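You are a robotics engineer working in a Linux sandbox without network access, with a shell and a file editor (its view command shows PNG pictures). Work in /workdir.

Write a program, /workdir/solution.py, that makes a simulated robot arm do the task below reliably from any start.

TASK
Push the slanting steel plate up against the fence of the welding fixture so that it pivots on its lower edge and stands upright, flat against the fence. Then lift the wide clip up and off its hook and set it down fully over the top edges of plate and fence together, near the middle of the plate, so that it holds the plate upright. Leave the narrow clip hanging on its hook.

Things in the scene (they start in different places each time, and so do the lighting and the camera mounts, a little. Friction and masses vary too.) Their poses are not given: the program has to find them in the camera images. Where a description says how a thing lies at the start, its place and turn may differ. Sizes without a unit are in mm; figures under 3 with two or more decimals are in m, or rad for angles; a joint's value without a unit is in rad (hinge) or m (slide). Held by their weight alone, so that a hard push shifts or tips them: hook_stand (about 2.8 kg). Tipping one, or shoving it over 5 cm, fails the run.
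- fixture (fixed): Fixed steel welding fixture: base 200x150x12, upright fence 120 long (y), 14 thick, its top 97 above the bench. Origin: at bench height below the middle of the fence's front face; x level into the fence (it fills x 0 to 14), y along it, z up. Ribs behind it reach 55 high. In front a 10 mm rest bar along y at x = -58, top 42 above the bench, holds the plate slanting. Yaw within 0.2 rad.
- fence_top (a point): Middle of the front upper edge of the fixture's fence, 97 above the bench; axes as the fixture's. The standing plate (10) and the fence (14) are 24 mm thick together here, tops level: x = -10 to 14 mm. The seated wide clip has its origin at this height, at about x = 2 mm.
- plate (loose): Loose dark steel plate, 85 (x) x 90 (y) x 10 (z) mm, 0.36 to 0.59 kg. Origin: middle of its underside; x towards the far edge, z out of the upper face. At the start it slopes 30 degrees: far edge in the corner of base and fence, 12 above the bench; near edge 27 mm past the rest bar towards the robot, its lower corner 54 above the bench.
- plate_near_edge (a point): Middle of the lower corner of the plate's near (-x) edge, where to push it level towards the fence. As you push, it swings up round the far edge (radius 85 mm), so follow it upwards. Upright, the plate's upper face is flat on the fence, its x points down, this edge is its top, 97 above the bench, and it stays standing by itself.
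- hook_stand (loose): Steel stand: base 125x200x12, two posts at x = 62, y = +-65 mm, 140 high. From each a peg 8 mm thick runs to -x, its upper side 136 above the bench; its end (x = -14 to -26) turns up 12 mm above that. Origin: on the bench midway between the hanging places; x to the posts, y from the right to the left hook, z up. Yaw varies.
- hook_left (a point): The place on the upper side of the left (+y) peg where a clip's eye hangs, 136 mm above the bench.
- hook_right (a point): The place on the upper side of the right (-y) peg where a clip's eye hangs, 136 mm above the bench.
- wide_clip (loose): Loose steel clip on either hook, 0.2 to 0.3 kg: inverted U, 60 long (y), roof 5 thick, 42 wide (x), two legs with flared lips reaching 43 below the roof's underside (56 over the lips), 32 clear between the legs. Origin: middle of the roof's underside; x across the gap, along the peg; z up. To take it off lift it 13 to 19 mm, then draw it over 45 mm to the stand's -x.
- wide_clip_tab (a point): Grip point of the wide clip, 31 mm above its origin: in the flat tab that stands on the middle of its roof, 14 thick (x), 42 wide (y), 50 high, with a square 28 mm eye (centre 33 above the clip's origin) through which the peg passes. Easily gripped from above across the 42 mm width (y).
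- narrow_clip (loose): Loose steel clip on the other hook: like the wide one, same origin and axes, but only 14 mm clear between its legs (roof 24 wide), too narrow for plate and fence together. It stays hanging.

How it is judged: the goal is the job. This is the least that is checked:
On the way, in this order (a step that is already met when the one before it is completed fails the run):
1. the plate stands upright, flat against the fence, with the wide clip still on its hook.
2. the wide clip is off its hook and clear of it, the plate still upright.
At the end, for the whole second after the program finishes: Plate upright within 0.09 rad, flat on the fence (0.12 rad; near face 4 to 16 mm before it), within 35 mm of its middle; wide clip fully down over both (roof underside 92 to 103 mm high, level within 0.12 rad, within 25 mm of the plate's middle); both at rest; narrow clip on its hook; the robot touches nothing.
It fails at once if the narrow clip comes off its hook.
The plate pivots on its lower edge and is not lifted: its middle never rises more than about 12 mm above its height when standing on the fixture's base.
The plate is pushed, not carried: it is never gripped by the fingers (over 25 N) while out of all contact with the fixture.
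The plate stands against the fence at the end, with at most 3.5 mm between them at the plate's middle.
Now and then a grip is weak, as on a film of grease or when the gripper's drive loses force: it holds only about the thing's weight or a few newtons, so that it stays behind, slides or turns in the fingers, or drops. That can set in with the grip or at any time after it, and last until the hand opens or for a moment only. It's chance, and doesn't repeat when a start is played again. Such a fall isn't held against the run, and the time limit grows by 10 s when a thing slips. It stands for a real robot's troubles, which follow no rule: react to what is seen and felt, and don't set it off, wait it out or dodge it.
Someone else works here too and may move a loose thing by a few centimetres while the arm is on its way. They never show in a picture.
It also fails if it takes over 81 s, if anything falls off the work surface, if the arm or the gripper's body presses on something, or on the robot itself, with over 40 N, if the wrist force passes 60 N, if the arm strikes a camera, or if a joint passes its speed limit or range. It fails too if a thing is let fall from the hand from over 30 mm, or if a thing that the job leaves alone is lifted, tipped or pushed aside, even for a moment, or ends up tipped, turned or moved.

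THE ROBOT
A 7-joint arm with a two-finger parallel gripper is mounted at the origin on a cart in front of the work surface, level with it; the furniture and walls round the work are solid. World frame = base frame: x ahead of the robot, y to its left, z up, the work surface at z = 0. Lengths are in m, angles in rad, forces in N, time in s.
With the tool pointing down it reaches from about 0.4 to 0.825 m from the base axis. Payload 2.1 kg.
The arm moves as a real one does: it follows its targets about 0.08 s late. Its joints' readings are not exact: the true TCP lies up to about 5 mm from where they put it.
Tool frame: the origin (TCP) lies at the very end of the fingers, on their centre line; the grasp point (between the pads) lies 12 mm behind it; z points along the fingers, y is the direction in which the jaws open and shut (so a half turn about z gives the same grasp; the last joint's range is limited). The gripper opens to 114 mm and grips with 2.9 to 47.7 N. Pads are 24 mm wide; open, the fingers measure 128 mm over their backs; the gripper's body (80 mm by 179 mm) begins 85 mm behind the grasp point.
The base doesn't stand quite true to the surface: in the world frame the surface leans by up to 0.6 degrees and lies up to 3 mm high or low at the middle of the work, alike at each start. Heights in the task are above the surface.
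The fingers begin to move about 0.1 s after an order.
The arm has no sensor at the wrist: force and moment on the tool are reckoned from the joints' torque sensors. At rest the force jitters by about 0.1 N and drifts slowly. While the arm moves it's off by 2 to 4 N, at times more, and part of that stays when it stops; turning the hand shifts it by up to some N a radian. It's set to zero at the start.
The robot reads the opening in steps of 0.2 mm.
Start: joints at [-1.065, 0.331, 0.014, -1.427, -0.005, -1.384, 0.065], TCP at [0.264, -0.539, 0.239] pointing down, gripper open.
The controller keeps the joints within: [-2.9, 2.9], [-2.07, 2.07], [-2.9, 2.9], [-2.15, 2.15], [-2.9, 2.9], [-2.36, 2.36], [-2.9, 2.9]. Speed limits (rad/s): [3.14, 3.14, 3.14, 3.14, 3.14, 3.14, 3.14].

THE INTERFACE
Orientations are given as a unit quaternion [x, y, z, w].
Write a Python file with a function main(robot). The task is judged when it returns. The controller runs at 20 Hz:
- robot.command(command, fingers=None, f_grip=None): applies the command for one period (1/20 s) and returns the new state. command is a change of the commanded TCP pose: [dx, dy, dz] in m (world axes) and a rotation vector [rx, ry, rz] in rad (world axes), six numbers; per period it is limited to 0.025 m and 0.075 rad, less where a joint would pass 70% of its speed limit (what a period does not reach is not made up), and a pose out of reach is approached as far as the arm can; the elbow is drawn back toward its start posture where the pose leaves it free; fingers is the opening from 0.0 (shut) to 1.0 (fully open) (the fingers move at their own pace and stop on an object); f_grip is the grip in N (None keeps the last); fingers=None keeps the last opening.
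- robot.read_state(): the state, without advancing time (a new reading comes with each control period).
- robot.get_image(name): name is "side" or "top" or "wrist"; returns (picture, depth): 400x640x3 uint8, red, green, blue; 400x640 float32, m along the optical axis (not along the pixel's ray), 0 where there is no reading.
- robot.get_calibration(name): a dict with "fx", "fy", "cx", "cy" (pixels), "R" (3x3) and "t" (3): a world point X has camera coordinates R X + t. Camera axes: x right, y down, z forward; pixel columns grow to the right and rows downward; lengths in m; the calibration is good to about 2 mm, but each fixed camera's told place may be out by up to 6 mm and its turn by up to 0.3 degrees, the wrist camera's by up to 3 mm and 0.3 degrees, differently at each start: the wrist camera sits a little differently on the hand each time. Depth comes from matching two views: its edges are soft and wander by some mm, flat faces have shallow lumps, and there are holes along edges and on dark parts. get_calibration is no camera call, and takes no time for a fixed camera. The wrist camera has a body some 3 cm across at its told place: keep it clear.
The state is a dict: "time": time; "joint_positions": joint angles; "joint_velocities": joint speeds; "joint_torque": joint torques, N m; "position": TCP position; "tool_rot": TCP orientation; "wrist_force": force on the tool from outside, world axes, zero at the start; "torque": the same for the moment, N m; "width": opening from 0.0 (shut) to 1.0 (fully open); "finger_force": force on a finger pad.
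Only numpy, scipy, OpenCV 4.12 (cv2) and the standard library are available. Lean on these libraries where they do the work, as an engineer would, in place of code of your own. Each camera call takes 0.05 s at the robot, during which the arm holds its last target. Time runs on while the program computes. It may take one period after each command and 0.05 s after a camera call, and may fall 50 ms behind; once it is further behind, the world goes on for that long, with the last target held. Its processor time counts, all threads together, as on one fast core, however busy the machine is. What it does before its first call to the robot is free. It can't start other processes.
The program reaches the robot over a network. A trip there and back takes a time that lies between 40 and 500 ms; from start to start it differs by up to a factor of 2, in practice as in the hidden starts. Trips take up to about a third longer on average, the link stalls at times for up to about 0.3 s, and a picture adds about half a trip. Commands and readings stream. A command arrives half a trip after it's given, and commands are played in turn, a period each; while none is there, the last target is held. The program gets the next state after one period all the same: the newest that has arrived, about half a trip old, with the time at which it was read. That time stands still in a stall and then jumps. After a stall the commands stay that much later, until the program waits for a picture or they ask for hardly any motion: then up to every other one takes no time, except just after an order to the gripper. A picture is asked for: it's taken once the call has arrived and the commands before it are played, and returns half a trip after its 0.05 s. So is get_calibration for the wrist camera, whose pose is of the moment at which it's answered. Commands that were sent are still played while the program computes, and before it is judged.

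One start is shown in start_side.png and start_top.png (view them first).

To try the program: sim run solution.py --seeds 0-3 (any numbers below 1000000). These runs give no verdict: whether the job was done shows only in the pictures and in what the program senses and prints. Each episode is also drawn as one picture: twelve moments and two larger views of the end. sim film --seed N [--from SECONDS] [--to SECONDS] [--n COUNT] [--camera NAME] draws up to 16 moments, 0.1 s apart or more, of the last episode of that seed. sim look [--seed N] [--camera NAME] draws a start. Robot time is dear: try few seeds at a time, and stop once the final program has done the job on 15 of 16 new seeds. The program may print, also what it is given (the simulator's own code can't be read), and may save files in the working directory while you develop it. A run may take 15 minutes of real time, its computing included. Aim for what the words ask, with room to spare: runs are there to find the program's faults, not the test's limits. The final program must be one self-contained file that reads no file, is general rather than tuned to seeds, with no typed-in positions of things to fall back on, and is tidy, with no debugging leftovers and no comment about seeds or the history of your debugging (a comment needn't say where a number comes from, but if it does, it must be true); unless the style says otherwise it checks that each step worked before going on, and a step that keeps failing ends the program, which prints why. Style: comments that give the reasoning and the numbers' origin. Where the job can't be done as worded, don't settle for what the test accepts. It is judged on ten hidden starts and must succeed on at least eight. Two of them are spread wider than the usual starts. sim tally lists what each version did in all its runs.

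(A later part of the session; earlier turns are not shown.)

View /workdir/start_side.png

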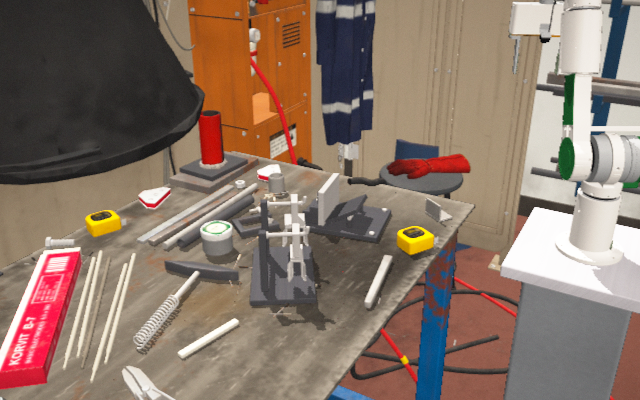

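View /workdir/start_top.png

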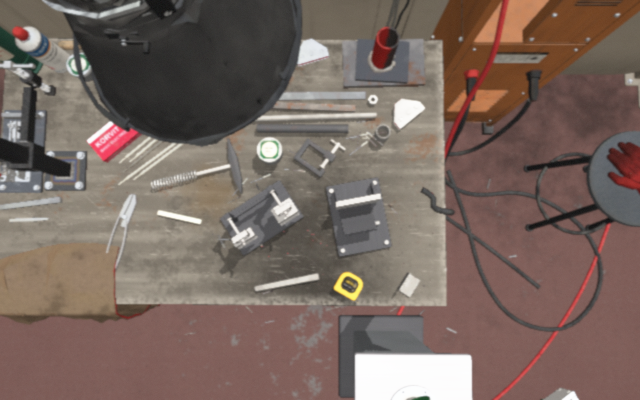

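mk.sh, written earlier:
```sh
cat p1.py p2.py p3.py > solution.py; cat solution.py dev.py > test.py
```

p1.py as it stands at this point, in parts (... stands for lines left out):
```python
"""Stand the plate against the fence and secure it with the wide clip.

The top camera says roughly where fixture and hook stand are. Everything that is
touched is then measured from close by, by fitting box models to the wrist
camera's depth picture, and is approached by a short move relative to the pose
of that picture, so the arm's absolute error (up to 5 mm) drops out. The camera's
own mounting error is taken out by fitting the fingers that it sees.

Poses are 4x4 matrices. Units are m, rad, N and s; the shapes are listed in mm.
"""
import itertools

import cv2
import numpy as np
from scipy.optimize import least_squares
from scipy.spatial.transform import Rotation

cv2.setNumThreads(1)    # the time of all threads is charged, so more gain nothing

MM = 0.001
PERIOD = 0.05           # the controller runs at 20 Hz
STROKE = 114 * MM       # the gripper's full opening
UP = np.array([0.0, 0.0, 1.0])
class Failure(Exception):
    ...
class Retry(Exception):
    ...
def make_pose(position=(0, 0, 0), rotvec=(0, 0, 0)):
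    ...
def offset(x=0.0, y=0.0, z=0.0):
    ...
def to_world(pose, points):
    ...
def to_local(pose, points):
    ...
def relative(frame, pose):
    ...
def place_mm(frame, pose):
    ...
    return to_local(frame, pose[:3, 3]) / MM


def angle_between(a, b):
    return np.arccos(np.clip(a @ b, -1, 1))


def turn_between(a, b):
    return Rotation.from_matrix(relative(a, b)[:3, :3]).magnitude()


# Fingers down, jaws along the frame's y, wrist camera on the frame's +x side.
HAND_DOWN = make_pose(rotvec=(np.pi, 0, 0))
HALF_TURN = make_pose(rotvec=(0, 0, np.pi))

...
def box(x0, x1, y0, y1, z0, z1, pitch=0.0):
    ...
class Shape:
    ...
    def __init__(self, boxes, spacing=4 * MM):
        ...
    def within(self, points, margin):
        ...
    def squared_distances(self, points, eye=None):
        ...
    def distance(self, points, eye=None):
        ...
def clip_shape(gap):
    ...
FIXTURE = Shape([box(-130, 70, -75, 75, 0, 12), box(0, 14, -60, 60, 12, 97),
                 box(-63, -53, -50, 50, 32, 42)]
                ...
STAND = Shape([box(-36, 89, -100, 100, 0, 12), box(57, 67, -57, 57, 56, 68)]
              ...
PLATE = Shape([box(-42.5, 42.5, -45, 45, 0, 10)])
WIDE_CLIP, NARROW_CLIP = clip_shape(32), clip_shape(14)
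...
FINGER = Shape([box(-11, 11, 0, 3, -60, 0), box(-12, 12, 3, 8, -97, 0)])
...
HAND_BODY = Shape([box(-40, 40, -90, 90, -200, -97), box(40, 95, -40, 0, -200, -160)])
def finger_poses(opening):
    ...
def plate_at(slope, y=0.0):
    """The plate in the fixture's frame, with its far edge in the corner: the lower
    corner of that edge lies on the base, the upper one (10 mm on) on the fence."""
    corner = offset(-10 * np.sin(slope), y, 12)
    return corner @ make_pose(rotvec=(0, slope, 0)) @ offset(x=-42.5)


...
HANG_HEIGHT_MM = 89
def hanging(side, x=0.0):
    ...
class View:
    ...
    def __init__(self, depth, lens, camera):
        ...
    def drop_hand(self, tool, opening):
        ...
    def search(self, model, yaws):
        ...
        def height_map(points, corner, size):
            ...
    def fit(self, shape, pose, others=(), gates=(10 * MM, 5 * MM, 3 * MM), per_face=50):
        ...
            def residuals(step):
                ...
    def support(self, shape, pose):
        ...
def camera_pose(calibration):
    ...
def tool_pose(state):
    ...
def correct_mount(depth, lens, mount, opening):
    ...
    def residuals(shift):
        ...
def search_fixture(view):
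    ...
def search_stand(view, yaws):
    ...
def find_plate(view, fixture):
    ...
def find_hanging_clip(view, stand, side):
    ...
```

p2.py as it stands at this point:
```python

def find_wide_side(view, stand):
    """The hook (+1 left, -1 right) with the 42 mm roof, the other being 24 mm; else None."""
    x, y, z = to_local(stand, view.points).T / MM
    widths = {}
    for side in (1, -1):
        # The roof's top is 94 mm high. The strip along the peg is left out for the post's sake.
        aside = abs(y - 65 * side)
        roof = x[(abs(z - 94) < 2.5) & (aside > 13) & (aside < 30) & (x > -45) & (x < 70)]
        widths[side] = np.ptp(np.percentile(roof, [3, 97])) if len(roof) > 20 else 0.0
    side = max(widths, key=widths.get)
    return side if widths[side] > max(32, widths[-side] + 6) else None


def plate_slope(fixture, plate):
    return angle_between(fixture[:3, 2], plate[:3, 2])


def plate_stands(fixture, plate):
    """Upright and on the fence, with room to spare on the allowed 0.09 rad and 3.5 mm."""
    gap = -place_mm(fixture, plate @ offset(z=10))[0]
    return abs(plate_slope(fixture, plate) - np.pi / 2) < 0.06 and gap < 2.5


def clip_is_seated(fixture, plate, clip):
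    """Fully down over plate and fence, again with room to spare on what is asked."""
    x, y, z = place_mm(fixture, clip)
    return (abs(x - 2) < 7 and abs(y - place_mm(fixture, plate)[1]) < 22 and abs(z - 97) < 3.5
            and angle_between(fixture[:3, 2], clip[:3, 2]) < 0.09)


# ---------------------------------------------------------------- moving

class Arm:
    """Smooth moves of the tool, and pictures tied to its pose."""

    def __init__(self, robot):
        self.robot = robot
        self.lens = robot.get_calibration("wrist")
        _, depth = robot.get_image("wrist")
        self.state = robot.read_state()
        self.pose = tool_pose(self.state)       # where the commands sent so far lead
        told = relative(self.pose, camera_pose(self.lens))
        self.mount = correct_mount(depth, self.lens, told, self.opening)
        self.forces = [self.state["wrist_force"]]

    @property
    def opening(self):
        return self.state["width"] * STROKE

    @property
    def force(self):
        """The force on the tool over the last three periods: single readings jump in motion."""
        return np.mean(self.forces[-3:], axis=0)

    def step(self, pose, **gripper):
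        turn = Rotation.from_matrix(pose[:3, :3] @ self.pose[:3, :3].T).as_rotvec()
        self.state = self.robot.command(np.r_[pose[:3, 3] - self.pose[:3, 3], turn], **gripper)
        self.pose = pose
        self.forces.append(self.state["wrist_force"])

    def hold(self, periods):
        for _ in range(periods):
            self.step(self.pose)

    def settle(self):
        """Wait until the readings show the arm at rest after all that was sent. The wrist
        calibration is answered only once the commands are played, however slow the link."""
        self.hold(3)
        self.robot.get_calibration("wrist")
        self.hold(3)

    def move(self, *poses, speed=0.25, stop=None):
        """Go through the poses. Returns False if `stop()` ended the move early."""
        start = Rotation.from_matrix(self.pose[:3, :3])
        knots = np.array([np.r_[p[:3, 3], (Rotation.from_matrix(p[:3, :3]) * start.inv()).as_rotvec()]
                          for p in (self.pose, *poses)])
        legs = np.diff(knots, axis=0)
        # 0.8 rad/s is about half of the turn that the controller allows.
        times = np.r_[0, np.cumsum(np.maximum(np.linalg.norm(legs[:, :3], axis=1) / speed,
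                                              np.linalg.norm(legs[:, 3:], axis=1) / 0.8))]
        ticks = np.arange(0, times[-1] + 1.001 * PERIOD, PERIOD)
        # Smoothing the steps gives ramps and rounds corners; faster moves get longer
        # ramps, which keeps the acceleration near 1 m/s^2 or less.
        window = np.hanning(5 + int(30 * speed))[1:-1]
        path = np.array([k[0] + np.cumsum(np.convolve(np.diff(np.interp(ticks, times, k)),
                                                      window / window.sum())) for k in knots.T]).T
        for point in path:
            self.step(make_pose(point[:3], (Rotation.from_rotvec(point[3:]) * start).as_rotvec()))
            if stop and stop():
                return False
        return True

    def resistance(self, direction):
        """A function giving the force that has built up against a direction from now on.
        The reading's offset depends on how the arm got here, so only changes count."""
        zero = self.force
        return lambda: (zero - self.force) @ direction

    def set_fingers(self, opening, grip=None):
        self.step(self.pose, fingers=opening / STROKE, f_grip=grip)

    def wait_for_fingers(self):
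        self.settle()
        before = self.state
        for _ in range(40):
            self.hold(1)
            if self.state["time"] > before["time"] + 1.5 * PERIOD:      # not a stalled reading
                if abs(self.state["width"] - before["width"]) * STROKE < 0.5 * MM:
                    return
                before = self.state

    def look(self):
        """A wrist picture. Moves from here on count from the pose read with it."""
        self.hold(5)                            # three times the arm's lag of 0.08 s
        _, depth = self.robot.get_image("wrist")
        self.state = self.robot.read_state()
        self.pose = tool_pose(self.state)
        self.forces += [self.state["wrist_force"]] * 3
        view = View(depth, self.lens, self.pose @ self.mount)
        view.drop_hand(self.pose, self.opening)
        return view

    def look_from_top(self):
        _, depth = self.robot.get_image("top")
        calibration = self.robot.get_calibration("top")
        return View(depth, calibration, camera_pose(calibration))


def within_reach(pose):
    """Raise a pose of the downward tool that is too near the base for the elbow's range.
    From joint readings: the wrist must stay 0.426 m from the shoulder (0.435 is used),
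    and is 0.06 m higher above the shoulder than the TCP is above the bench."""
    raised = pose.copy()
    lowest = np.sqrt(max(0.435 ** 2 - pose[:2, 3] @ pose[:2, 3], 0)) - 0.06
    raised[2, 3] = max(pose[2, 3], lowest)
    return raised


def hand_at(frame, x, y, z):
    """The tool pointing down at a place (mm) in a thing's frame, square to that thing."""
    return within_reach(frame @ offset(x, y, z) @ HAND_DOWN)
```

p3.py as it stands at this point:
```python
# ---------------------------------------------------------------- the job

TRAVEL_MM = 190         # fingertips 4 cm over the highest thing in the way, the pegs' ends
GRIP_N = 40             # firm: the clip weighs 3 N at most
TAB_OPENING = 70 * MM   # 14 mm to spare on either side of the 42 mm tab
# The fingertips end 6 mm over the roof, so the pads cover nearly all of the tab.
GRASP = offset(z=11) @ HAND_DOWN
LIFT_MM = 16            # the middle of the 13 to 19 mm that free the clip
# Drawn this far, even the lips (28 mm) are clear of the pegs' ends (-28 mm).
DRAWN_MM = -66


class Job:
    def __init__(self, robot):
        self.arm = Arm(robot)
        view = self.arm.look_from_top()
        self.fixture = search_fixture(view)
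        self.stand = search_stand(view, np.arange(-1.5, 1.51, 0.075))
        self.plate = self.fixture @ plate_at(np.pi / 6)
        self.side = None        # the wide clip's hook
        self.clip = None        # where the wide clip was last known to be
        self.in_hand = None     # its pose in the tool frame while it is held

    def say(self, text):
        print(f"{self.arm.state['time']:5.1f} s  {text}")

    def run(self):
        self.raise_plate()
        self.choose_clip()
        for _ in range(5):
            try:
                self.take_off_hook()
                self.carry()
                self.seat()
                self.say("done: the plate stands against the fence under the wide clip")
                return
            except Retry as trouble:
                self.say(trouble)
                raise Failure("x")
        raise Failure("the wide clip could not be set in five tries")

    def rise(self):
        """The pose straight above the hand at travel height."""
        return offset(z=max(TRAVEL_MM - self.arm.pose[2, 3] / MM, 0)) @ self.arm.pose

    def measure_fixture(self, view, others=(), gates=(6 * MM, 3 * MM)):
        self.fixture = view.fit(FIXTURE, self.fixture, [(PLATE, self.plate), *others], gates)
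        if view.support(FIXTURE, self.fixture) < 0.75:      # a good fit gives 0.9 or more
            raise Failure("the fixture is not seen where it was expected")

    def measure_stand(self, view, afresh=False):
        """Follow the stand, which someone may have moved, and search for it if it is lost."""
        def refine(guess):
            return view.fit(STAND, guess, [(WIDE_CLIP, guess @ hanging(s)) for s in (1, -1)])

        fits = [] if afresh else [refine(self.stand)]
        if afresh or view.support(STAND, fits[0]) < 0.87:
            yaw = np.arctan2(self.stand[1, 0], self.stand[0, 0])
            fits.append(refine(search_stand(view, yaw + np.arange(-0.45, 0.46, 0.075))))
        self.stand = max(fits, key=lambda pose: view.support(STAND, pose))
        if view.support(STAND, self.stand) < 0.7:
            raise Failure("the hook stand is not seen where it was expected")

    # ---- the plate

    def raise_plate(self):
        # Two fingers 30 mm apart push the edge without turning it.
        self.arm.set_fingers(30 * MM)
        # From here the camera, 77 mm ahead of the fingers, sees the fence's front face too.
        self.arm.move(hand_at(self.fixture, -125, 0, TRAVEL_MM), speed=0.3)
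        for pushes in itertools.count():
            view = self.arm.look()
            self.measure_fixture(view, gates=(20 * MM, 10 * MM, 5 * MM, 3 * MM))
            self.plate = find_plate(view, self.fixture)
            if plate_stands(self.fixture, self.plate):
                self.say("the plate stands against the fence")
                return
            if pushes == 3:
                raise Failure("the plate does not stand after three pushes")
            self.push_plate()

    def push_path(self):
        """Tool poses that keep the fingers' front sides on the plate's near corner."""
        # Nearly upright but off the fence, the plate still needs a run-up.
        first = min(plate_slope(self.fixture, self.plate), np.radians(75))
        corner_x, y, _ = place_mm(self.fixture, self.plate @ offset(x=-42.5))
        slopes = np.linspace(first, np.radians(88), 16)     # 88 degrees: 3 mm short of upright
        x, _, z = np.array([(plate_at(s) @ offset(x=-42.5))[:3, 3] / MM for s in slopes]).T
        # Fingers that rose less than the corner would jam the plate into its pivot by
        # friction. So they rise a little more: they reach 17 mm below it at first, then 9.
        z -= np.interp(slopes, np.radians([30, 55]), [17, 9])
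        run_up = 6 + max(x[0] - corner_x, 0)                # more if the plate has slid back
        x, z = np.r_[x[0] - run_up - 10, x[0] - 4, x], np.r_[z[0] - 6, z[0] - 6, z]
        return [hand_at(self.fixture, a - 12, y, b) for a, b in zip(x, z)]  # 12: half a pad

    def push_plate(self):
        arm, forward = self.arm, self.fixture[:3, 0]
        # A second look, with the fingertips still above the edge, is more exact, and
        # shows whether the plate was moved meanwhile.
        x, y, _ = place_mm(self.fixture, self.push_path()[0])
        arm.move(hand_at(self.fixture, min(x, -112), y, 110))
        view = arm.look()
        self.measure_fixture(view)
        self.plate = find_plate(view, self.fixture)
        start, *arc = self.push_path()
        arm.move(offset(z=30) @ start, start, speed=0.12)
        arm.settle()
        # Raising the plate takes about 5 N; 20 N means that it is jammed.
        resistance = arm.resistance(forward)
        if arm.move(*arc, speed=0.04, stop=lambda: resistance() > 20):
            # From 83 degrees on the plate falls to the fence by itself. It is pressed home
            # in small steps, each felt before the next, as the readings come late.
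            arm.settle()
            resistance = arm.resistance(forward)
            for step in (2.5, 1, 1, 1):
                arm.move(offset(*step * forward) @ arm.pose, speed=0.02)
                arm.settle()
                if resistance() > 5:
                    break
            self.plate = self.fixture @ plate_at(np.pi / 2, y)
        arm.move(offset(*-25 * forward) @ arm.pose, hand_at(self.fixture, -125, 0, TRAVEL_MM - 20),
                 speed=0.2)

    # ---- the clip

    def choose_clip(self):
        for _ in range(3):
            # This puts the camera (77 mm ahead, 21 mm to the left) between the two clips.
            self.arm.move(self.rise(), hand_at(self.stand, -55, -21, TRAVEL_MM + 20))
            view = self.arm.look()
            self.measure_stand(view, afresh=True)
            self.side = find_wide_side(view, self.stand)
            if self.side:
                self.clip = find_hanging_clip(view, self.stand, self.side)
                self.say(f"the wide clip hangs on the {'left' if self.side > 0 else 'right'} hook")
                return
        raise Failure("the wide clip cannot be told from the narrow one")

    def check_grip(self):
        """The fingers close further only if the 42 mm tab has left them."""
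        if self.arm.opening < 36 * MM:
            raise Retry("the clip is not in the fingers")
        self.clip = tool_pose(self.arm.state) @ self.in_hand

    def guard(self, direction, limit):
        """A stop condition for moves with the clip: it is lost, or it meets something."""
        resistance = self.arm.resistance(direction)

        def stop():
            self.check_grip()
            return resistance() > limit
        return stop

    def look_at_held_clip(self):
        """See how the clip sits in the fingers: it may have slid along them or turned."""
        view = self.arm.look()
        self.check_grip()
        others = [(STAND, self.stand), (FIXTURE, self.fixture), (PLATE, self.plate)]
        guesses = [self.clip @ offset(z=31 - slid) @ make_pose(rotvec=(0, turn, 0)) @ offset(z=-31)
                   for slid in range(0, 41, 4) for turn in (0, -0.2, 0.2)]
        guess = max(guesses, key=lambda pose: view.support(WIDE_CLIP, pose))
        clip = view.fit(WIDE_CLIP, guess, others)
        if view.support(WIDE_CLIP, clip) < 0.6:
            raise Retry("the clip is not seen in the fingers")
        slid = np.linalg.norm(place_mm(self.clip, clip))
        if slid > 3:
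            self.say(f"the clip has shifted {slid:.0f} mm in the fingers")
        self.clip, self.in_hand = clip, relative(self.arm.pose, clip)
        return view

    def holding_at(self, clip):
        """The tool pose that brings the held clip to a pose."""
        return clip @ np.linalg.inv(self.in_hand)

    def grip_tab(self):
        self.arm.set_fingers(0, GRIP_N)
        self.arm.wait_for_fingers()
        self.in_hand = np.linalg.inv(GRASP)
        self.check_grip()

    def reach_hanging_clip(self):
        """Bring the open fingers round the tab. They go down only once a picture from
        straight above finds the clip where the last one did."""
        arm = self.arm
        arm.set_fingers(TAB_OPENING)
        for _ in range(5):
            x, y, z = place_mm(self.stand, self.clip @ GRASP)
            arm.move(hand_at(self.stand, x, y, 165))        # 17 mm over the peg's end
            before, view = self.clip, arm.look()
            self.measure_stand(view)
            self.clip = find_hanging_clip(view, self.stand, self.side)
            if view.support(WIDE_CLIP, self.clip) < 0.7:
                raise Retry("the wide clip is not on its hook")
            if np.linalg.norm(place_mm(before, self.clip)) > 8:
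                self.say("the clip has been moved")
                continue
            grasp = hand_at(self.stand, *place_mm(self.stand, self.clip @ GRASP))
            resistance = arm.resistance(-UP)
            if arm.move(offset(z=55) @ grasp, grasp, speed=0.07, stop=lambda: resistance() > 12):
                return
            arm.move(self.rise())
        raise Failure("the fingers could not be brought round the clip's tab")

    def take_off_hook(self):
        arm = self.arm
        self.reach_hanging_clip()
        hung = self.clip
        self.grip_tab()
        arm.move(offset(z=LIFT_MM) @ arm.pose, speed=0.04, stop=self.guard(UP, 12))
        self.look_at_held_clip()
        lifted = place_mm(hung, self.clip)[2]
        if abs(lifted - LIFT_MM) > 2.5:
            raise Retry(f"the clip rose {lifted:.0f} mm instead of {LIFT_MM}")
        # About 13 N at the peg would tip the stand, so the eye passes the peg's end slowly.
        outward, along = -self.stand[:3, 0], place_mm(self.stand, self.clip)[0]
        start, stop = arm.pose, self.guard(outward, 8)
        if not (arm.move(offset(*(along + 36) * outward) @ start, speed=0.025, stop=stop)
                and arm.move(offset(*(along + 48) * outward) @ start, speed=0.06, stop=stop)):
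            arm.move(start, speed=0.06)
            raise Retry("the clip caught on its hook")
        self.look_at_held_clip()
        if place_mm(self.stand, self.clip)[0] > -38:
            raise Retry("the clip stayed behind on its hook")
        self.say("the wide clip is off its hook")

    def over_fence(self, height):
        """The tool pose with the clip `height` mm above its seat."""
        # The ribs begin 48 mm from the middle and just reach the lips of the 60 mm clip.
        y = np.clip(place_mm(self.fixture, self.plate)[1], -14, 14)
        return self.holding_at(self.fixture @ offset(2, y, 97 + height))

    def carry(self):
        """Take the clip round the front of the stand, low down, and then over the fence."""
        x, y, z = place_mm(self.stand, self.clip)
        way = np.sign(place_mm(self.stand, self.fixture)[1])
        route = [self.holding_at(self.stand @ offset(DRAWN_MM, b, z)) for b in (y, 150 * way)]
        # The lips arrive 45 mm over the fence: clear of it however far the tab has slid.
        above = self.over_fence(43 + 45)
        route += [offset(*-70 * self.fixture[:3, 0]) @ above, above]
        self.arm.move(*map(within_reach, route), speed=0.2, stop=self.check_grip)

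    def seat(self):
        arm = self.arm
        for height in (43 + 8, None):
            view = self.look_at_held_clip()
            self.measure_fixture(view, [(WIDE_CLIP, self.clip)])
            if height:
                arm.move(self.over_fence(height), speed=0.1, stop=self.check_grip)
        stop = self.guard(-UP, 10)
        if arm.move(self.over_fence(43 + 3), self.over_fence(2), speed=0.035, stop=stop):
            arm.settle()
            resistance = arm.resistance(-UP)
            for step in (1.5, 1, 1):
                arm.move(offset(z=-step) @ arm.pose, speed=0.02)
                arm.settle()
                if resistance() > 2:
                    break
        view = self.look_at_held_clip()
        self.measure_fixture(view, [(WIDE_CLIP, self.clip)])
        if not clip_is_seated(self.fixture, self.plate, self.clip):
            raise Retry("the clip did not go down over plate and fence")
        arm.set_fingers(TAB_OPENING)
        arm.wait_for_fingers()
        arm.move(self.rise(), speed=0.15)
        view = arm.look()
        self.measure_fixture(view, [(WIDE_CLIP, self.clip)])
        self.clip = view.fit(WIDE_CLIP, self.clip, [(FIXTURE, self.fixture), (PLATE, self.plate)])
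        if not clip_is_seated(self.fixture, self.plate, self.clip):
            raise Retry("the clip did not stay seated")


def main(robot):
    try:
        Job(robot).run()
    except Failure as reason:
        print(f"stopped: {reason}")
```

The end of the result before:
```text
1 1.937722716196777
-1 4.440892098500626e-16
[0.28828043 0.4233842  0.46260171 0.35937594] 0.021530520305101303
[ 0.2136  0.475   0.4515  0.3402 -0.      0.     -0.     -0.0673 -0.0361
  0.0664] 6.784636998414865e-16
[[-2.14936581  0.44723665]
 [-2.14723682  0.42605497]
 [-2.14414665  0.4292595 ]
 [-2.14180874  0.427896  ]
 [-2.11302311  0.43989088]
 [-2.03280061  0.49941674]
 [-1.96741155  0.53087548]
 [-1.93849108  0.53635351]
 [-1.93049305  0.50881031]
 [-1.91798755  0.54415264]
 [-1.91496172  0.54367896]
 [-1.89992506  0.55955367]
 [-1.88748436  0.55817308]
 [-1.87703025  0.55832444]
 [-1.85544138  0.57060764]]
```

```bash
cd /workdir; python3 - <<'E'
s=open('p1.py').read()
s=s.replace("from scipy.spatial.transform","from scipy.spatial import cKDTree\nfrom scipy.spatial.transform")
s=s.replace('''own mounting error is taken out by fitting the fingers that it sees.
''','''own mounting error is taken out by fitting the fingers that it sees.

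Each step is checked by sight or feel. A clip that shifts in the fingers is
measured again and allowed for; one that stays behind or falls is looked for,
stood up if it has toppled, and taken again.
''')
s=s.replace('''def turn_between(a, b):
    return Rotation.from_matrix(relative(a, b)[:3, :3]).magnitude()
''','''def pitched(angle):
    """A pure turn about y."""
    return make_pose(rotvec=(0, angle, 0))


def level_frame(position, heading):
    """A frame with z up and x along the level part of `heading`."""
    return make_pose(position, np.arctan2(heading[1], heading[0]) * UP)
''')
s=s.replace("corner @ make_pose(rotvec=(0, slope, 0))","corner @ pitched(slope)")
open('p1.py','w').write(s)

s=open('p2.py').read()
s=s.replace('''def plate_slope(''','''def surface_of(things):
    return np.vstack([to_world(pose, shape.points) for shape, pose in things])


def find_fallen_clip(view, things, background):
    """The wide clip wherever it has come to rest, or None. It is sought among the points
    that belong neither to the known things nor to the bench as it was at the start."""
    points = view.points[(view.points[:, 2] > 5 * MM) & (view.points[:, 2] < 210 * MM)]
    for known, margin in ((surface_of(things), 6 * MM), (background, 8 * MM)):
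        points = points[np.isinf(cKDTree(known).query(points, distance_upper_bound=margin)[0])]
    if len(points) < 50:
        return None
    # The densest spot, then all within reach of it: no part is over 60 mm from the origin.
    sparse = points[::len(points) // 400 + 1]
    centre = sparse[cKDTree(sparse).query_ball_point(sparse, 45 * MM, return_length=True).argmax()]
    blob = sparse[np.linalg.norm(sparse - centre, axis=1) < 75 * MM]

    def score(pose):
        explained = WIDE_CLIP.distance(to_local(pose, blob), to_local(pose, view.eye)) < 4 * MM
        return explained.mean() + view.support(WIDE_CLIP, pose)

    def centred(turn):
        """The turned clip, with the part that faces the camera put on the blob."""
        surface = to_world(turn, WIDE_CLIP.points)
        facing = np.maximum(to_world(turn, WIDE_CLIP.normals) @ (view.eye - centre), 0)
        shift = blob.mean(0) - np.average(surface, axis=0, weights=facing)
        shift[2] = np.percentile(blob[:, 2], 98) - surface[:, 2].max()
        return make_pose(shift) @ turn

    # It rests on its lips, on its side (the lips prop that past level) or on its end,
    # or leans halfway on something.
    fits = []
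    for rest in ((0, 0, 0), (0, 1.77, 0), (np.pi / 2, 0, 0), (0, 0.7, 0), (0.7, 0, 0)):
        guesses = [centred(make_pose(rotvec=yaw * UP) @ make_pose(rotvec=rest))
                   for yaw in np.radians(np.arange(0, 360, 20))]
        fits += [view.fit(WIDE_CLIP, guess, things, per_face=20)
                 for guess in sorted(guesses, key=score)[-2:]]
    clip = view.fit(WIDE_CLIP, max(fits, key=score), things)
    return clip if view.support(WIDE_CLIP, clip) > 0.7 and score(clip) > 1.4 else None


def plate_slope(''')
a=s.index('def within_reach');b=s.index('def hand_at')
s=s[:a]+'''def too_near(pose):
    """Would the elbow have to fold past its range? By a fit to joint and TCP readings the
    shoulder is 0.214 m high and the wrist 0.34 m behind the TCP, and at the elbow's
    limit they are about 0.44 m apart. 15 mm are kept in hand."""
    return np.linalg.norm(pose[:3, 3] - 0.34 * pose[:3, 2] - 0.214 * UP) < 0.455


def within_reach(pose):
    """The tool pose, raised as far as the elbow needs."""
    while too_near(pose):
        pose = offset(z=3) @ pose
    return pose


def leaned_out(pose):
    """The tool pose, leaned away from the base about the TCP as far as the elbow needs."""
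    pose = pose.copy()
    across = np.cross(UP, pose[:3, 3])
    lean = Rotation.from_rotvec(0.01 * across / np.linalg.norm(across)).as_matrix()
    for _ in range(50):
        if too_near(pose):
            pose[:3, :3] = lean @ pose[:3, :3]
    return pose


def wrist_turn(pose):
    """About how far the last joint is from its middle, where tool x points away from the base."""
    return angle_between(*(level_frame(UP, way)[:3, 0] for way in (pose[:3, 0], pose[:3, 3])))


'''+s[b:]
open('p2.py','w').write(s)
E
cat > p3.py <<'E'
# ---------------------------------------------------------------- the job

TRAVEL_MM = 190         # fingertips 4 cm over the highest thing in the way, the pegs' ends
# Ample for a clip of 3 N, yet light enough that in a collision the tab slides in the
# fingers before the wrist feels 60 N: over this link a force is known too late to rely on.
GRIP_N = 20
TAB_OPENING = 70 * MM   # 14 mm to spare on either side of the 42 mm tab
# The fingertips end 6 mm over the roof, so the pads cover nearly all of the tab.
GRASP = offset(z=11) @ HAND_DOWN
FREE_HEIGHT_MM = HANG_HEIGHT_MM + 16    # the middle of the 13 to 19 mm that free the clip
# This far out along the stand's x, even the lips (28 mm) clear the pegs' ends (-28 mm).
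LANE_MM = -66
LEGS_MM = 43            # from the clip's origin down to its lips


class Job:
    def __init__(self, robot):
        self.arm = Arm(robot)
        view = self.arm.look_from_top()
        self.fixture = search_fixture(view)
        self.stand = search_stand(view, np.arange(-1.5, 1.51, 0.075))
        self.plate = self.fixture @ plate_at(np.pi / 6)
        # The bench with its clutter, to tell a fallen clip from what lay there before.
        # The commonest height is the bench's, which takes out the top camera's error in z.
        bench = view.points[abs(view.points[:, 2]) < 0.1]
        for shape, pose in ((FIXTURE, self.fixture), (STAND, self.stand)):
            bench = bench[~shape.within(to_local(pose, bench), 10 * MM)]
        self.background = bench - np.median(bench[:, 2]) * UP
        self.side = None        # the wide clip's hook
        self.clip = None        # where the wide clip was last known to be
        self.in_hand = None     # its pose in the tool frame while it is held

    def say(self, text):
        print(f"{self.arm.state['time']:5.1f} s  {text}")

    def run(self):
        self.raise_plate()
        self.choose_clip()
        for _ in range(6):
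            try:
                if self.clip_hangs():
                    self.take_off_hook()
                elif not clip_is_seated(self.fixture, self.plate, self.clip):
                    self.pick_up()
                if self.in_hand is not None:
                    self.carry()
                    self.seat()
                self.inspect()
                self.say("done: the plate stands against the fence under the wide clip")
                return
            except Retry as trouble:
                self.say(trouble)
                self.let_go()
                self.find_clip_again()
        raise Failure("the wide clip could not be set in six tries")

    # ---- keeping track of the scene

    def things(self):
        """All that is known to be there, but for the wide clip."""
        return [(FIXTURE, self.fixture), (PLATE, self.plate), (STAND, self.stand),
                (NARROW_CLIP, self.stand @ hanging(-self.side))]

    def rise(self):
        """The pose straight above the hand at travel height."""
        return offset(z=max(TRAVEL_MM - self.arm.pose[2, 3] / MM, 0)) @ self.arm.pose

    def before_fence(self):
        """From here the camera, 77 mm ahead of the fingers, sees the front faces too."""
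        return hand_at(self.fixture, -125, 0, TRAVEL_MM)

    def measure_fixture(self, view, gates=(6 * MM, 3 * MM)):
        others = [(PLATE, self.plate)] + ([] if self.clip is None else [(WIDE_CLIP, self.clip)])
        self.fixture = view.fit(FIXTURE, self.fixture, others, gates)
        if view.support(FIXTURE, self.fixture) < 0.75:      # a good fit gives 0.9 or more
            raise Failure("the fixture is not seen where it was expected")

    def measure_stand(self, view, afresh=False):
        """Follow the stand, which someone may have moved, and search for it if it is lost."""
        def refine(guess):
            return view.fit(STAND, guess, [(WIDE_CLIP, guess @ hanging(s)) for s in (1, -1)])

        fits = [] if afresh else [refine(self.stand)]
        if afresh or view.support(STAND, fits[0]) < 0.87:   # a good fit gives about 0.9
            yaw = np.arctan2(self.stand[1, 0], self.stand[0, 0])
            fits.append(refine(search_stand(view, yaw + np.arange(-0.45, 0.46, 0.075))))
        self.stand = max(fits, key=lambda pose: view.support(STAND, pose))
        if view.support(STAND, self.stand) < 0.7:
            raise Failure("the hook stand is not seen where it was expected")

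    # ---- the plate

    def raise_plate(self):
        self.arm.set_fingers(30 * MM)       # two fingers apart push the edge without turning it
        self.arm.move(self.rise(), self.before_fence(), speed=0.3)
        for pushes in itertools.count():
            view = self.arm.look()
            self.measure_fixture(view, gates=(20 * MM, 10 * MM, 5 * MM, 3 * MM))
            self.plate = find_plate(view, self.fixture)
            if plate_stands(self.fixture, self.plate):
                self.say("the plate stands against the fence")
                return
            if pushes == 3:
                raise Failure("the plate does not stand after three pushes")
            self.push_plate()

    def push_path(self, view):
        """Tool poses that keep the fingers' front sides on the plate's near corner."""
        corner_x, middle, _ = place_mm(self.fixture, self.plate @ offset(x=-42.5))
        # At first the gripper's body (90 mm to either side) is lower than the stand's top.
        # If that is near, push up to 20 mm off the middle, where both fingers still bear.
        x, y, z = to_local(self.fixture, view.points).T / MM
        tall = y[(z > 115) & (x > -160) & (x < 0) & (abs(y) > 60)]
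        nearest = tall[abs(tall - middle).argsort()[10]] - middle if len(tall) > 10 else np.inf
        y = middle - np.sign(nearest) * np.clip(100 - abs(nearest), 0, 20)

        # Nearly upright but off the fence, the plate still needs a run-up.
        first = min(plate_slope(self.fixture, self.plate), np.radians(75))
        slopes = np.linspace(first, np.radians(89), 16)     # 89 degrees: 1.5 mm short of upright
        x, _, z = np.array([(plate_at(s) @ offset(x=-42.5))[:3, 3] / MM for s in slopes]).T
        # Fingers that rose less than the corner would jam the plate into its pivot by
        # friction. So they rise a little more: they reach 17 mm below it at first, then 9.
        z -= np.interp(slopes, np.radians([30, 55]), [17, 9])
        # They come down 16 mm before the corner, and meet it already on the way up.
        x, z = np.r_[min(x[0], corner_x) - 16, x[0] - 4, x], np.r_[z[0] - 6, z[0] - 6, z]
        return [self.fixture @ offset(a - 12, y, b) @ HAND_DOWN     # 12: half a pad
                for a, b in zip(x, z)]

    def push_plate(self):
        arm, forward = self.arm, self.fixture[:3, 0]
        # A second look, with the fingertips still above the edge, is more exact, and
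        # shows whether the plate was moved meanwhile.
        arm.move(hand_at(self.fixture, -112, place_mm(self.fixture, self.plate)[1], 110))
        view = arm.look()
        self.measure_fixture(view)
        self.plate = find_plate(view, self.fixture)
        start, *arc = map(leaned_out, self.push_path(view))
        arm.move(offset(z=30) @ start, start, speed=0.12)
        arm.settle()
        # Raising the plate takes about 5 N; 20 N means that it is jammed.
        resistance = arm.resistance(forward)
        if arm.move(*arc, speed=0.04, stop=lambda: resistance() > 20):
            # From 83 degrees on the plate falls to the fence by itself; this makes sure.
            arm.press(forward, 4, steps=(2.5, 1.5))
            self.plate = self.fixture @ plate_at(np.pi / 2, place_mm(self.fixture, self.plate)[1])
        arm.move(offset(*-25 * forward) @ arm.pose, self.before_fence(), speed=0.2)

    # ---- holding the clip

    def grip_tab(self):
        self.arm.set_fingers(0, GRIP_N)
        self.arm.wait_for_fingers()
        self.in_hand = relative(self.arm.pose, self.clip)
        self.check_grip()

    def let_go(self):
        self.in_hand = None
        self.arm.set_fingers(TAB_OPENING, GRIP_N)
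        self.arm.wait_for_fingers()
        # Back along the fingers until they are off the 50 mm tab, then up.
        self.arm.move(self.arm.pose @ offset(z=-55), speed=0.15)
        self.arm.move(self.rise())

    def check_grip(self):
        """The fingers close further only if the 42 mm tab has left them."""
        if self.arm.opening < 36 * MM:
            raise Retry("the clip is not in the fingers")
        self.clip = tool_pose(self.arm.state) @ self.in_hand

    def guard(self, direction, limit):
        """A stop condition for moves with the clip: it is lost, or it meets something."""
        resistance = self.arm.resistance(direction)

        def stop():
            self.check_grip()
            return resistance() > limit
        return stop

    def look_at_held_clip(self):
        """See how the clip sits in the fingers: it may have slid along them or turned."""
        view = self.arm.look()
        self.check_grip()
        for shifts, turns in (([0], [0]), ([0, -6, 6, -12, 12], np.arange(-0.6, 0.61, 0.15))):
            guesses = [self.clip @ offset(x, 0, 31 - down) @ pitched(turn) @ offset(z=-31)
                       for down in range(-4, 45, 4) for x in shifts for turn in turns]
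            guess = max(guesses, key=lambda pose: view.support(WIDE_CLIP, pose))
            clip = view.fit(WIDE_CLIP, guess, self.things())
            support = view.support(WIDE_CLIP, clip)
            if support > 0.85:
                break
        if support < 0.6:
            self.arm.settle()
            self.check_grip()       # it may have been falling just then
            raise Failure("the fingers hold something that is not seen to be the wide clip")
        slid = np.linalg.norm(place_mm(self.clip, clip))
        if slid > 3:
            self.say(f"the clip has shifted {slid:.0f} mm in the fingers")
        self.clip, self.in_hand = clip, relative(self.arm.pose, clip)
        return view

    def holding_at(self, clip):
        """The tool pose that brings the held clip to a pose."""
        return clip @ np.linalg.inv(self.in_hand)

    # ---- from the hook to the fence

    def choose_clip(self):
        for _ in range(3):
            # This puts the camera (77 mm ahead, 21 mm to the left) between the two clips.
            self.arm.move(self.rise(), hand_at(self.stand, -55, -21, TRAVEL_MM + 20))
            view = self.arm.look()
            self.measure_stand(view, afresh=True)
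            self.side = find_wide_side(view, self.stand)
            if self.side:
                self.clip = find_hanging_clip(view, self.stand, self.side)
                self.say(f"the wide clip hangs on the {'left' if self.side > 0 else 'right'} hook")
                return
        raise Failure("the wide clip cannot be told from the narrow one")

    def clip_hangs(self):
        """Is the peg through the clip's eye (28 mm square, 33 mm above its origin)?"""
        x, y, z = place_mm(self.stand, self.clip @ offset(z=33))
        return -36 < x < 55 and abs(y - 65 * self.side) < 16 and 115 < z < 160

    def reach_hanging_clip(self):
        """Bring the open fingers round the tab. They go down only once a picture from
        straight above finds the clip where the last one did."""
        arm = self.arm
        arm.set_fingers(TAB_OPENING)
        for _ in range(5):
            x, y, _ = place_mm(self.stand, self.clip @ GRASP)
            arm.move(hand_at(self.stand, x, y, 165))        # 17 mm over the peg's end
            before, view = self.clip, arm.look()
            self.measure_stand(view)
            self.clip = find_hanging_clip(view, self.stand, self.side)
            if view.support(WIDE_CLIP, self.clip) < 0.7:
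                raise Retry("the wide clip is not on its hook")
            if np.linalg.norm(place_mm(before, self.clip)) > 8:
                self.say("the clip has been moved")
                continue
            grasp = self.stand @ offset(*place_mm(self.stand, self.clip @ GRASP)) @ HAND_DOWN
            # Near the base the hand leans outwards, so that the elbow can follow the draw.
            for _ in range(8):
                if too_near(offset(*LANE_MM * self.stand[:3, 0]) @ grasp):
                    grasp = grasp @ pitched(0.04)
            resistance = arm.resistance(-UP)
            if arm.move(offset(z=55) @ grasp, grasp, speed=0.06, stop=lambda: resistance() > 10):
                return
            arm.move(self.rise())
        raise Failure("the fingers could not be brought round the clip's tab")

    def take_off_hook(self):
        arm = self.arm
        self.reach_hanging_clip()
        self.grip_tab()
        along = place_mm(self.stand, self.clip)[0]

        def on_peg(x, height=FREE_HEIGHT_MM):
            return self.holding_at(self.stand @ offset(x, 65 * self.side, height))

        def hang_back(why):
            arm.move(on_peg(along), on_peg(along, HANG_HEIGHT_MM + 2), speed=0.04,
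                     stop=self.guard(-UP, 8))
            return Retry(why)

        arm.move(on_peg(along), speed=0.04, stop=self.guard(UP, 12))
        self.look_at_held_clip()
        if abs(place_mm(self.stand, self.clip)[2] - FREE_HEIGHT_MM) > 3:
            raise hang_back("the clip did not rise with the fingers")
        # About 13 N at the peg would tip the stand (27 N, 65 mm from its edge, pulled at
        # 140 mm), so the eye passes the peg's end slowly, until the tab is beyond it.
        stop = self.guard(-self.stand[:3, 0], 7)
        if arm.move(on_peg(along - 3), on_peg(-36), speed=0.025, stop=stop):
            arm.move(on_peg(-50), speed=0.06, stop=self.check_grip)
        else:
            arm.move(offset(*10 * self.stand[:3, 0]) @ arm.pose, speed=0.08)    # ease off
        self.look_at_held_clip()
        if self.clip_hangs():
            raise hang_back("the clip caught on its hook")
        self.say("the wide clip is off its hook")

    def over_fence(self, height):
        """The tool pose with the clip `height` mm above its seat."""
        # The ribs begin 48 mm from the middle and just reach the lips of the 60 mm clip.
        y = np.clip(place_mm(self.fixture, self.plate)[1], -14, 14)
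        return self.holding_at(self.fixture @ offset(2, y, 97 + height))

    def carry(self):
        # The lips arrive 45 mm over the fence: clear of it however far the tab has slid.
        above = self.over_fence(LEGS_MM + 45)
        x, y, z = place_mm(self.stand, self.clip)
        way = np.sign(place_mm(self.stand, self.fixture)[1])
        if x < -20 and y * way < 150:
            # Round the front of the stand, low down and not over the other clip.
            route = [self.holding_at(self.stand @ offset(min(x, LANE_MM), b, FREE_HEIGHT_MM))
                     for b in (y, 150 * way)]
            route.append(offset(*-70 * self.fixture[:3, 0]) @ above)
        else:
            # Straight up until the lips are over the stand's height too, then across.
            top = offset(z=20) @ above
            route = [offset(z=(top[2, 3] - self.arm.pose[2, 3]) / MM) @ self.arm.pose, top]
        self.arm.move(*map(within_reach, route), above, speed=0.2, stop=self.check_grip)

    def seat(self):
        """Lower the clip over plate and fence. It has 4 mm of play each way, so it is
        aimed by pictures that show both it and the fence."""
        arm = self.arm
        for _ in range(3):
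            self.measure_fixture(self.look_at_held_clip())
            # First only the flared lips, with their 10 mm of play, go over the edges.
            arm.move(self.over_fence(LEGS_MM + 20), self.over_fence(LEGS_MM - 3), speed=0.07,
                     stop=self.guard(-UP, 10))
            self.measure_fixture(self.look_at_held_clip())
            height = place_mm(self.fixture, self.clip)[2] - 97
            if height > 2 and arm.move(self.over_fence(height), self.over_fence(1.5), speed=0.035,
                                       stop=self.guard(-UP, 10)):
                arm.press(-UP, 2, steps=(2, 1.5))           # until the edges take its weight
            self.measure_fixture(self.look_at_held_clip())
            if clip_is_seated(self.fixture, self.plate, self.clip):
                self.let_go()
                return
            self.say("the clip did not go down over plate and fence")
            height = place_mm(self.fixture, self.clip)[2] - 97
            arm.move(offset(z=LEGS_MM + 20 - height) @ arm.pose, speed=0.06, stop=self.check_grip)
        raise Failure("the clip does not go down over plate and fence in three tries")

    def inspect(self):
        """A last look from the front, with the hand clear of everything."""
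        self.arm.move(self.rise(), self.before_fence())
        view = self.arm.look()
        self.measure_fixture(view)
        self.clip = view.fit(WIDE_CLIP, self.clip, self.things())
        self.plate = view.fit(PLATE, self.plate, [(FIXTURE, self.fixture), (WIDE_CLIP, self.clip)])
        if (view.support(WIDE_CLIP, self.clip) < 0.7
                or not clip_is_seated(self.fixture, self.plate, self.clip)):
            raise Retry("the clip is not seated")
        if view.support(PLATE, self.plate) < 0.5 or not plate_stands(self.fixture, self.plate):
            raise Failure("the clip is seated, but the plate is not seen flat against the fence")

    # ---- after a slip

    def find_clip_again(self):
        """Look where the clip was last known to be, and then around there."""
        last = level_frame(self.clip[:3, 3] * (1, 1, 0), self.clip[:3, 3])
        for x, y in ((-50, 0), (-50, -90), (-50, 90), (30, 0), (-110, 0)):
            self.arm.move(hand_at(last, x, y, TRAVEL_MM + 30))
            view = self.arm.look()
            if np.linalg.norm(place_mm(self.stand, self.arm.pose)[:2]) < 160:
                self.measure_stand(view)
                self.clip = find_hanging_clip(view, self.stand, self.side)
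                if view.support(WIDE_CLIP, self.clip) > 0.75 and self.clip_hangs():
                    self.say("the clip is on its hook")
                    return
            clip = find_fallen_clip(view, self.things(), self.background)
            if clip is not None:
                self.clip = clip
                self.say(f"the clip is found, tilted by {angle_between(clip[:3, 2], UP):.2f} rad")
                if np.linalg.norm(place_mm(self.fixture, clip)[:2]) < 40:
                    self.measure_fixture(view)      # it may have dropped into its seat
                return
        raise Failure("the wide clip is lost")

    def clearest(self, grasps, opening):
        """The first of the grasps whose way in keeps the hand 5 mm from the known things,
        or else the one with the most room."""
        obstacles = cKDTree(surface_of(self.things()))
        hand = np.vstack([HAND_BODY.points[::3],
                          surface_of((FINGER, pose) for pose in finger_poses(opening))])

        def room(grasp):
            swept = np.vstack([to_world(grasp @ offset(z=-back), hand) for back in (0, 30, 60)])
            return min(obstacles.query(swept, distance_upper_bound=5 * MM)[0].min(), 5 * MM)

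        # Within 2 rad of its middle, the last joint can still turn the clip to the fence.
        best = max((leaned_out(grasp) for grasp in grasps if wrist_turn(grasp) < 2), key=room)
        if room(best) < 3 * MM:
            raise Failure("the fallen clip lies where the hand cannot get at it")
        return best

    def reach_down(self, grasp, opening):
        arm = self.arm
        arm.set_fingers(opening)
        before = grasp @ offset(z=-60)
        arm.move(offset(z=max(TRAVEL_MM - before[2, 3] / MM, 0)) @ before, before, speed=0.2)
        arm.settle()
        resistance = arm.resistance(grasp[:3, 2])
        if not arm.move(grasp, speed=0.05, stop=lambda: resistance() > 10):
            raise Retry("the fingers met something on the way to the clip")

    def pick_up(self):
        """Take the clip from where it has fallen."""
        # Standing on its lips it tips over at about 0.6 rad (28 mm out, 43 mm up).
        if angle_between(self.clip[:3, 2], UP) > 0.6:
            self.stand_clip_up()
            raise Retry("the clip lay toppled and has been swung up")
        # It is the same after a half turn, and the hand may lean about the jaws' axis.
        ends = sorted((self.clip @ GRASP, self.clip @ HALF_TURN @ GRASP), key=wrist_turn)
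        grasp = self.clearest([end @ offset(z=-abs(lean) * 15) @ pitched(lean)
                               for lean in (0, 0.2, -0.2, 0.4, -0.4) for end in ends], 62 * MM)
        if grasp[:3, 1] @ self.clip[:3, 1] > 0:
            self.clip = self.clip @ HALF_TURN
        self.reach_down(grasp, 62 * MM)
        self.grip_tab()
        # 40 mm take the lips over the clutter, and leave the tab under the pegs.
        self.arm.move(offset(z=20) @ self.arm.pose, speed=0.05, stop=self.guard(UP, 12))
        self.look_at_held_clip()
        self.say("the clip is picked up again")

    def stand_clip_up(self):
        """Pinch the end of the tab so lightly that it turns between the pads, and lead it
        in an arc over the lips, which stay on the bench. The hand keeps pointing down."""
        across, along, tab = self.clip[:3, :3].T
        # The jaws take whichever way across the tab is level: its width or its thickness.
        jaws, opening = (along, 62 * MM) if abs(along[2]) < abs(across[2]) else (across, 36 * MM)
        pinch = to_world(self.clip, np.array([0, 0, 52 * MM]))
        floor = to_world(self.clip, WIDE_CLIP.points)[:, 2].min()
        tips = np.r_[pinch[:2], max(pinch[2] - 9 * MM, floor + 4 * MM)]
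        ends = sorted((level_frame(tips, way * np.cross(jaws, UP)) @ HAND_DOWN for way in (1, -1)),
                      key=wrist_turn)
        grasp = self.clearest([offset(z=abs(lean) * 10) @ end @ pitched(lean)
                               for lean in (0, 0.25, -0.25, 0.5, -0.5) for end in ends], opening)
        self.reach_down(grasp, opening)
        self.arm.set_fingers(0, 4)
        self.arm.wait_for_fingers()

        # The pivot is the lowest of the four edges round the lips' ends.
        edges = to_world(self.clip, MM * np.array(
            [(x, y, -LEGS_MM) for x, y in ((27, 0), (-27, 0), (0, 30), (0, -30))]))
        pivot = edges[edges[:, 2].argmin()]
        swing = Rotation.align_vectors(UP, tab)[0].as_rotvec()
        arc = [make_pose(Rotation.from_rotvec(part * swing).apply(pinch - pivot) + pivot - pinch) @ grasp
               for part in np.linspace(0, 1, 12)]
        self.arm.move(*map(leaned_out, arc), speed=0.07)


def main(robot):
    try:
        Job(robot).run()
    except Failure as reason:
        print(f"stopped: {reason}")
E
python3 - <<'E'
s=open('p2.py').read()
s=s.replace('''    def set_fingers(''','''    def press(self, direction, force, steps):
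        """Edge on by the steps (mm) until the force is felt. Each is felt before the next
        is sent, as readings come late; the arm yields about 1 mm to 4 N."""
        self.settle()
        resistance = self.resistance(direction)
        for step in steps:
            self.move(offset(*step * direction) @ self.pose, speed=0.02)
            self.settle()
            if resistance() > force:
                break

    def set_fingers(''')
open('p2.py','w').write(s)
s=open('p3.py').read()
s=s.replace("# 40 mm take the lips over the clutter, and leave the tab under the pegs.","# 20 mm show whether it is held, and leave its top (98 mm) under the pegs (128 mm).")
open('p3.py','w').write(s)
E
sh mk.sh; sim run test.py --seeds 3-10
```

```text
seed 3: ran (35.91 s, 0.83 s of it while the program computed)
  peaks (forces smoothed over 0.04 s; joint_speed as a share of its limit): {'wrist_N': 7.56, 'joint_speed': 0.25}
  printed:
     13.6 s  the plate stands against the fence
     15.4 s  the wide clip hangs on the left hook
     22.6 s  the wide clip is off its hook
     34.5 s  done: the plate stands against the fence under the wide clip
    clip [ 2.2 -1.  96.7] tilt 0.011 plate [-9.5 -3.6 54.4] slope 1.576
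    d/r_18585884.pkl
seed 4: ran (34.26 s, 0.93 s of it while the program computed)
  peaks (forces smoothed over 0.04 s; joint_speed as a share of its limit): {'wrist_N': 8.02, 'joint_speed': 0.19}
  printed:
     12.6 s  the plate stands against the fence
     14.4 s  the wide clip hangs on the left hook
     21.4 s  the wide clip is off its hook
     32.9 s  done: the plate stands against the fence under the wide clip
    clip [ 2.7 -1.1 97. ] tilt 0.007 plate [-8.8 -4.  55. ] slope 1.583
    d/r_18585116.pkl
seed 5: ran (34.14 s, 0.95 s of it while the program computed)
  peaks (forces smoothed over 0.04 s; joint_speed as a share of its limit): {'wrist_N': 7.99, 'joint_speed': 0.26}
  printed:
     12.8 s  the plate stands against the fence
     15.1 s  the wide clip hangs on the right hook
     22.0 s  the wide clip is off its hook
     32.7 s  done: the plate stands against the fence under the wide clip
    clip [ 2.9 -2.4 97.4] tilt 0.007 plate [-8.6 -2.3 55. ] slope 1.568
    d/r_18588252.pkl
seed 6: ran (37.33 s, 0.83 s of it while the program computed)
  peaks (forces smoothed over 0.04 s; joint_speed as a share of its limit): {'wrist_N': 9.46, 'joint_speed': 0.2}
  printed:
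     14.2 s  the plate stands against the fence
     16.5 s  the wide clip hangs on the right hook
     24.1 s  the wide clip is off its hook
     35.8 s  done: the plate stands against the fence under the wide clip
    clip [ 2.5  4.4 97.2] tilt 0.010 plate [-9.5  5.1 54.9] slope 1.579
    d/r_18593599.pkl
seed 7: ran (35.94 s, 0.68 s of it while the program computed)
  peaks (forces smoothed over 0.04 s; joint_speed as a share of its limit): {'wrist_N': 9.67, 'joint_speed': 0.19}
  printed:
     12.9 s  the plate stands against the fence
     15.3 s  the wide clip hangs on the left hook
     22.5 s  the wide clip is off its hook
     34.5 s  done: the plate stands against the fence under the wide clip
    clip [ 3.2 10.6 97. ] tilt 0.012 plate [-9.  11.5 54.8] slope 1.581
    d/r_18639210.pkl
seed 8: ran (35.25 s, 0.72 s of it while the program computed)
  peaks (forces smoothed over 0.04 s; joint_speed as a share of its limit): {'wrist_N': 8.26, 'joint_speed': 0.22}
  printed:
     12.8 s  the plate stands against the fence
     15.0 s  the wide clip hangs on the left hook
     22.1 s  the wide clip is off its hook
     33.9 s  done: the plate stands against the fence under the wide clip
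    clip [ 3.3 -4.1 97.3] tilt 0.014 plate [-8.4 -1.7 55.1] slope 1.587
    d/r_18642506.pkl
seed 9: ran (27.45 s, 0.65 s of it while the program computed)
  peaks (forces smoothed over 0.04 s; joint_speed as a share of its limit): {'wrist_N': 2.82, 'joint_speed': 0.26}
  printed:
      3.9 s  the plate stands against the fence
      6.1 s  the wide clip hangs on the right hook
     10.6 s  the clip has shifted 14 mm in the fingers
     11.6 s  the clip did not rise with the fingers
     15.5 s  the clip is on its hook
     23.0 s  the wide clip is off its hook
    stopped: the fixture is not seen where it was expected
    clip [  0.4   2.4 184.2] tilt 0.022 plate [-10.3  -0.1  53.7] slope 1.568
    d/r_18652149.pkl
seed 10: ran (35.73 s, 0.67 s of it while the program computed)
  peaks (forces smoothed over 0.04 s; joint_speed as a share of its limit): {'wrist_N': 7.15, 'joint_speed': 0.26}
  printed:
     12.6 s  the plate stands against the fence
     15.3 s  the wide clip hangs on the left hook
     22.3 s  the wide clip is off its hook
     34.3 s  done: the plate stands against the fence under the wide clip
    clip [ 3.2 -8.2 97.5] tilt 0.018 plate [ -9.  -10.2  55.1] slope 1.587
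    d/r_18642982.pkl
seed 3 drawn, picture: /workdir/pics/film_19_3.png
seed 4 drawn, picture: /workdir/pics/film_19_4.png
seed 5 drawn, picture: /workdir/pics/film_19_5.png
seed 6 drawn, picture: /workdir/pics/film_19_6.png
seed 7 drawn, picture: /workdir/pics/film_19_7.png
seed 8 drawn, picture: /workdir/pics/film_19_8.png
seed 9 drawn, picture: /workdir/pics/film_19_9.png
seed 10 drawn, picture: /workdir/pics/film_19_10.png
8 run
```

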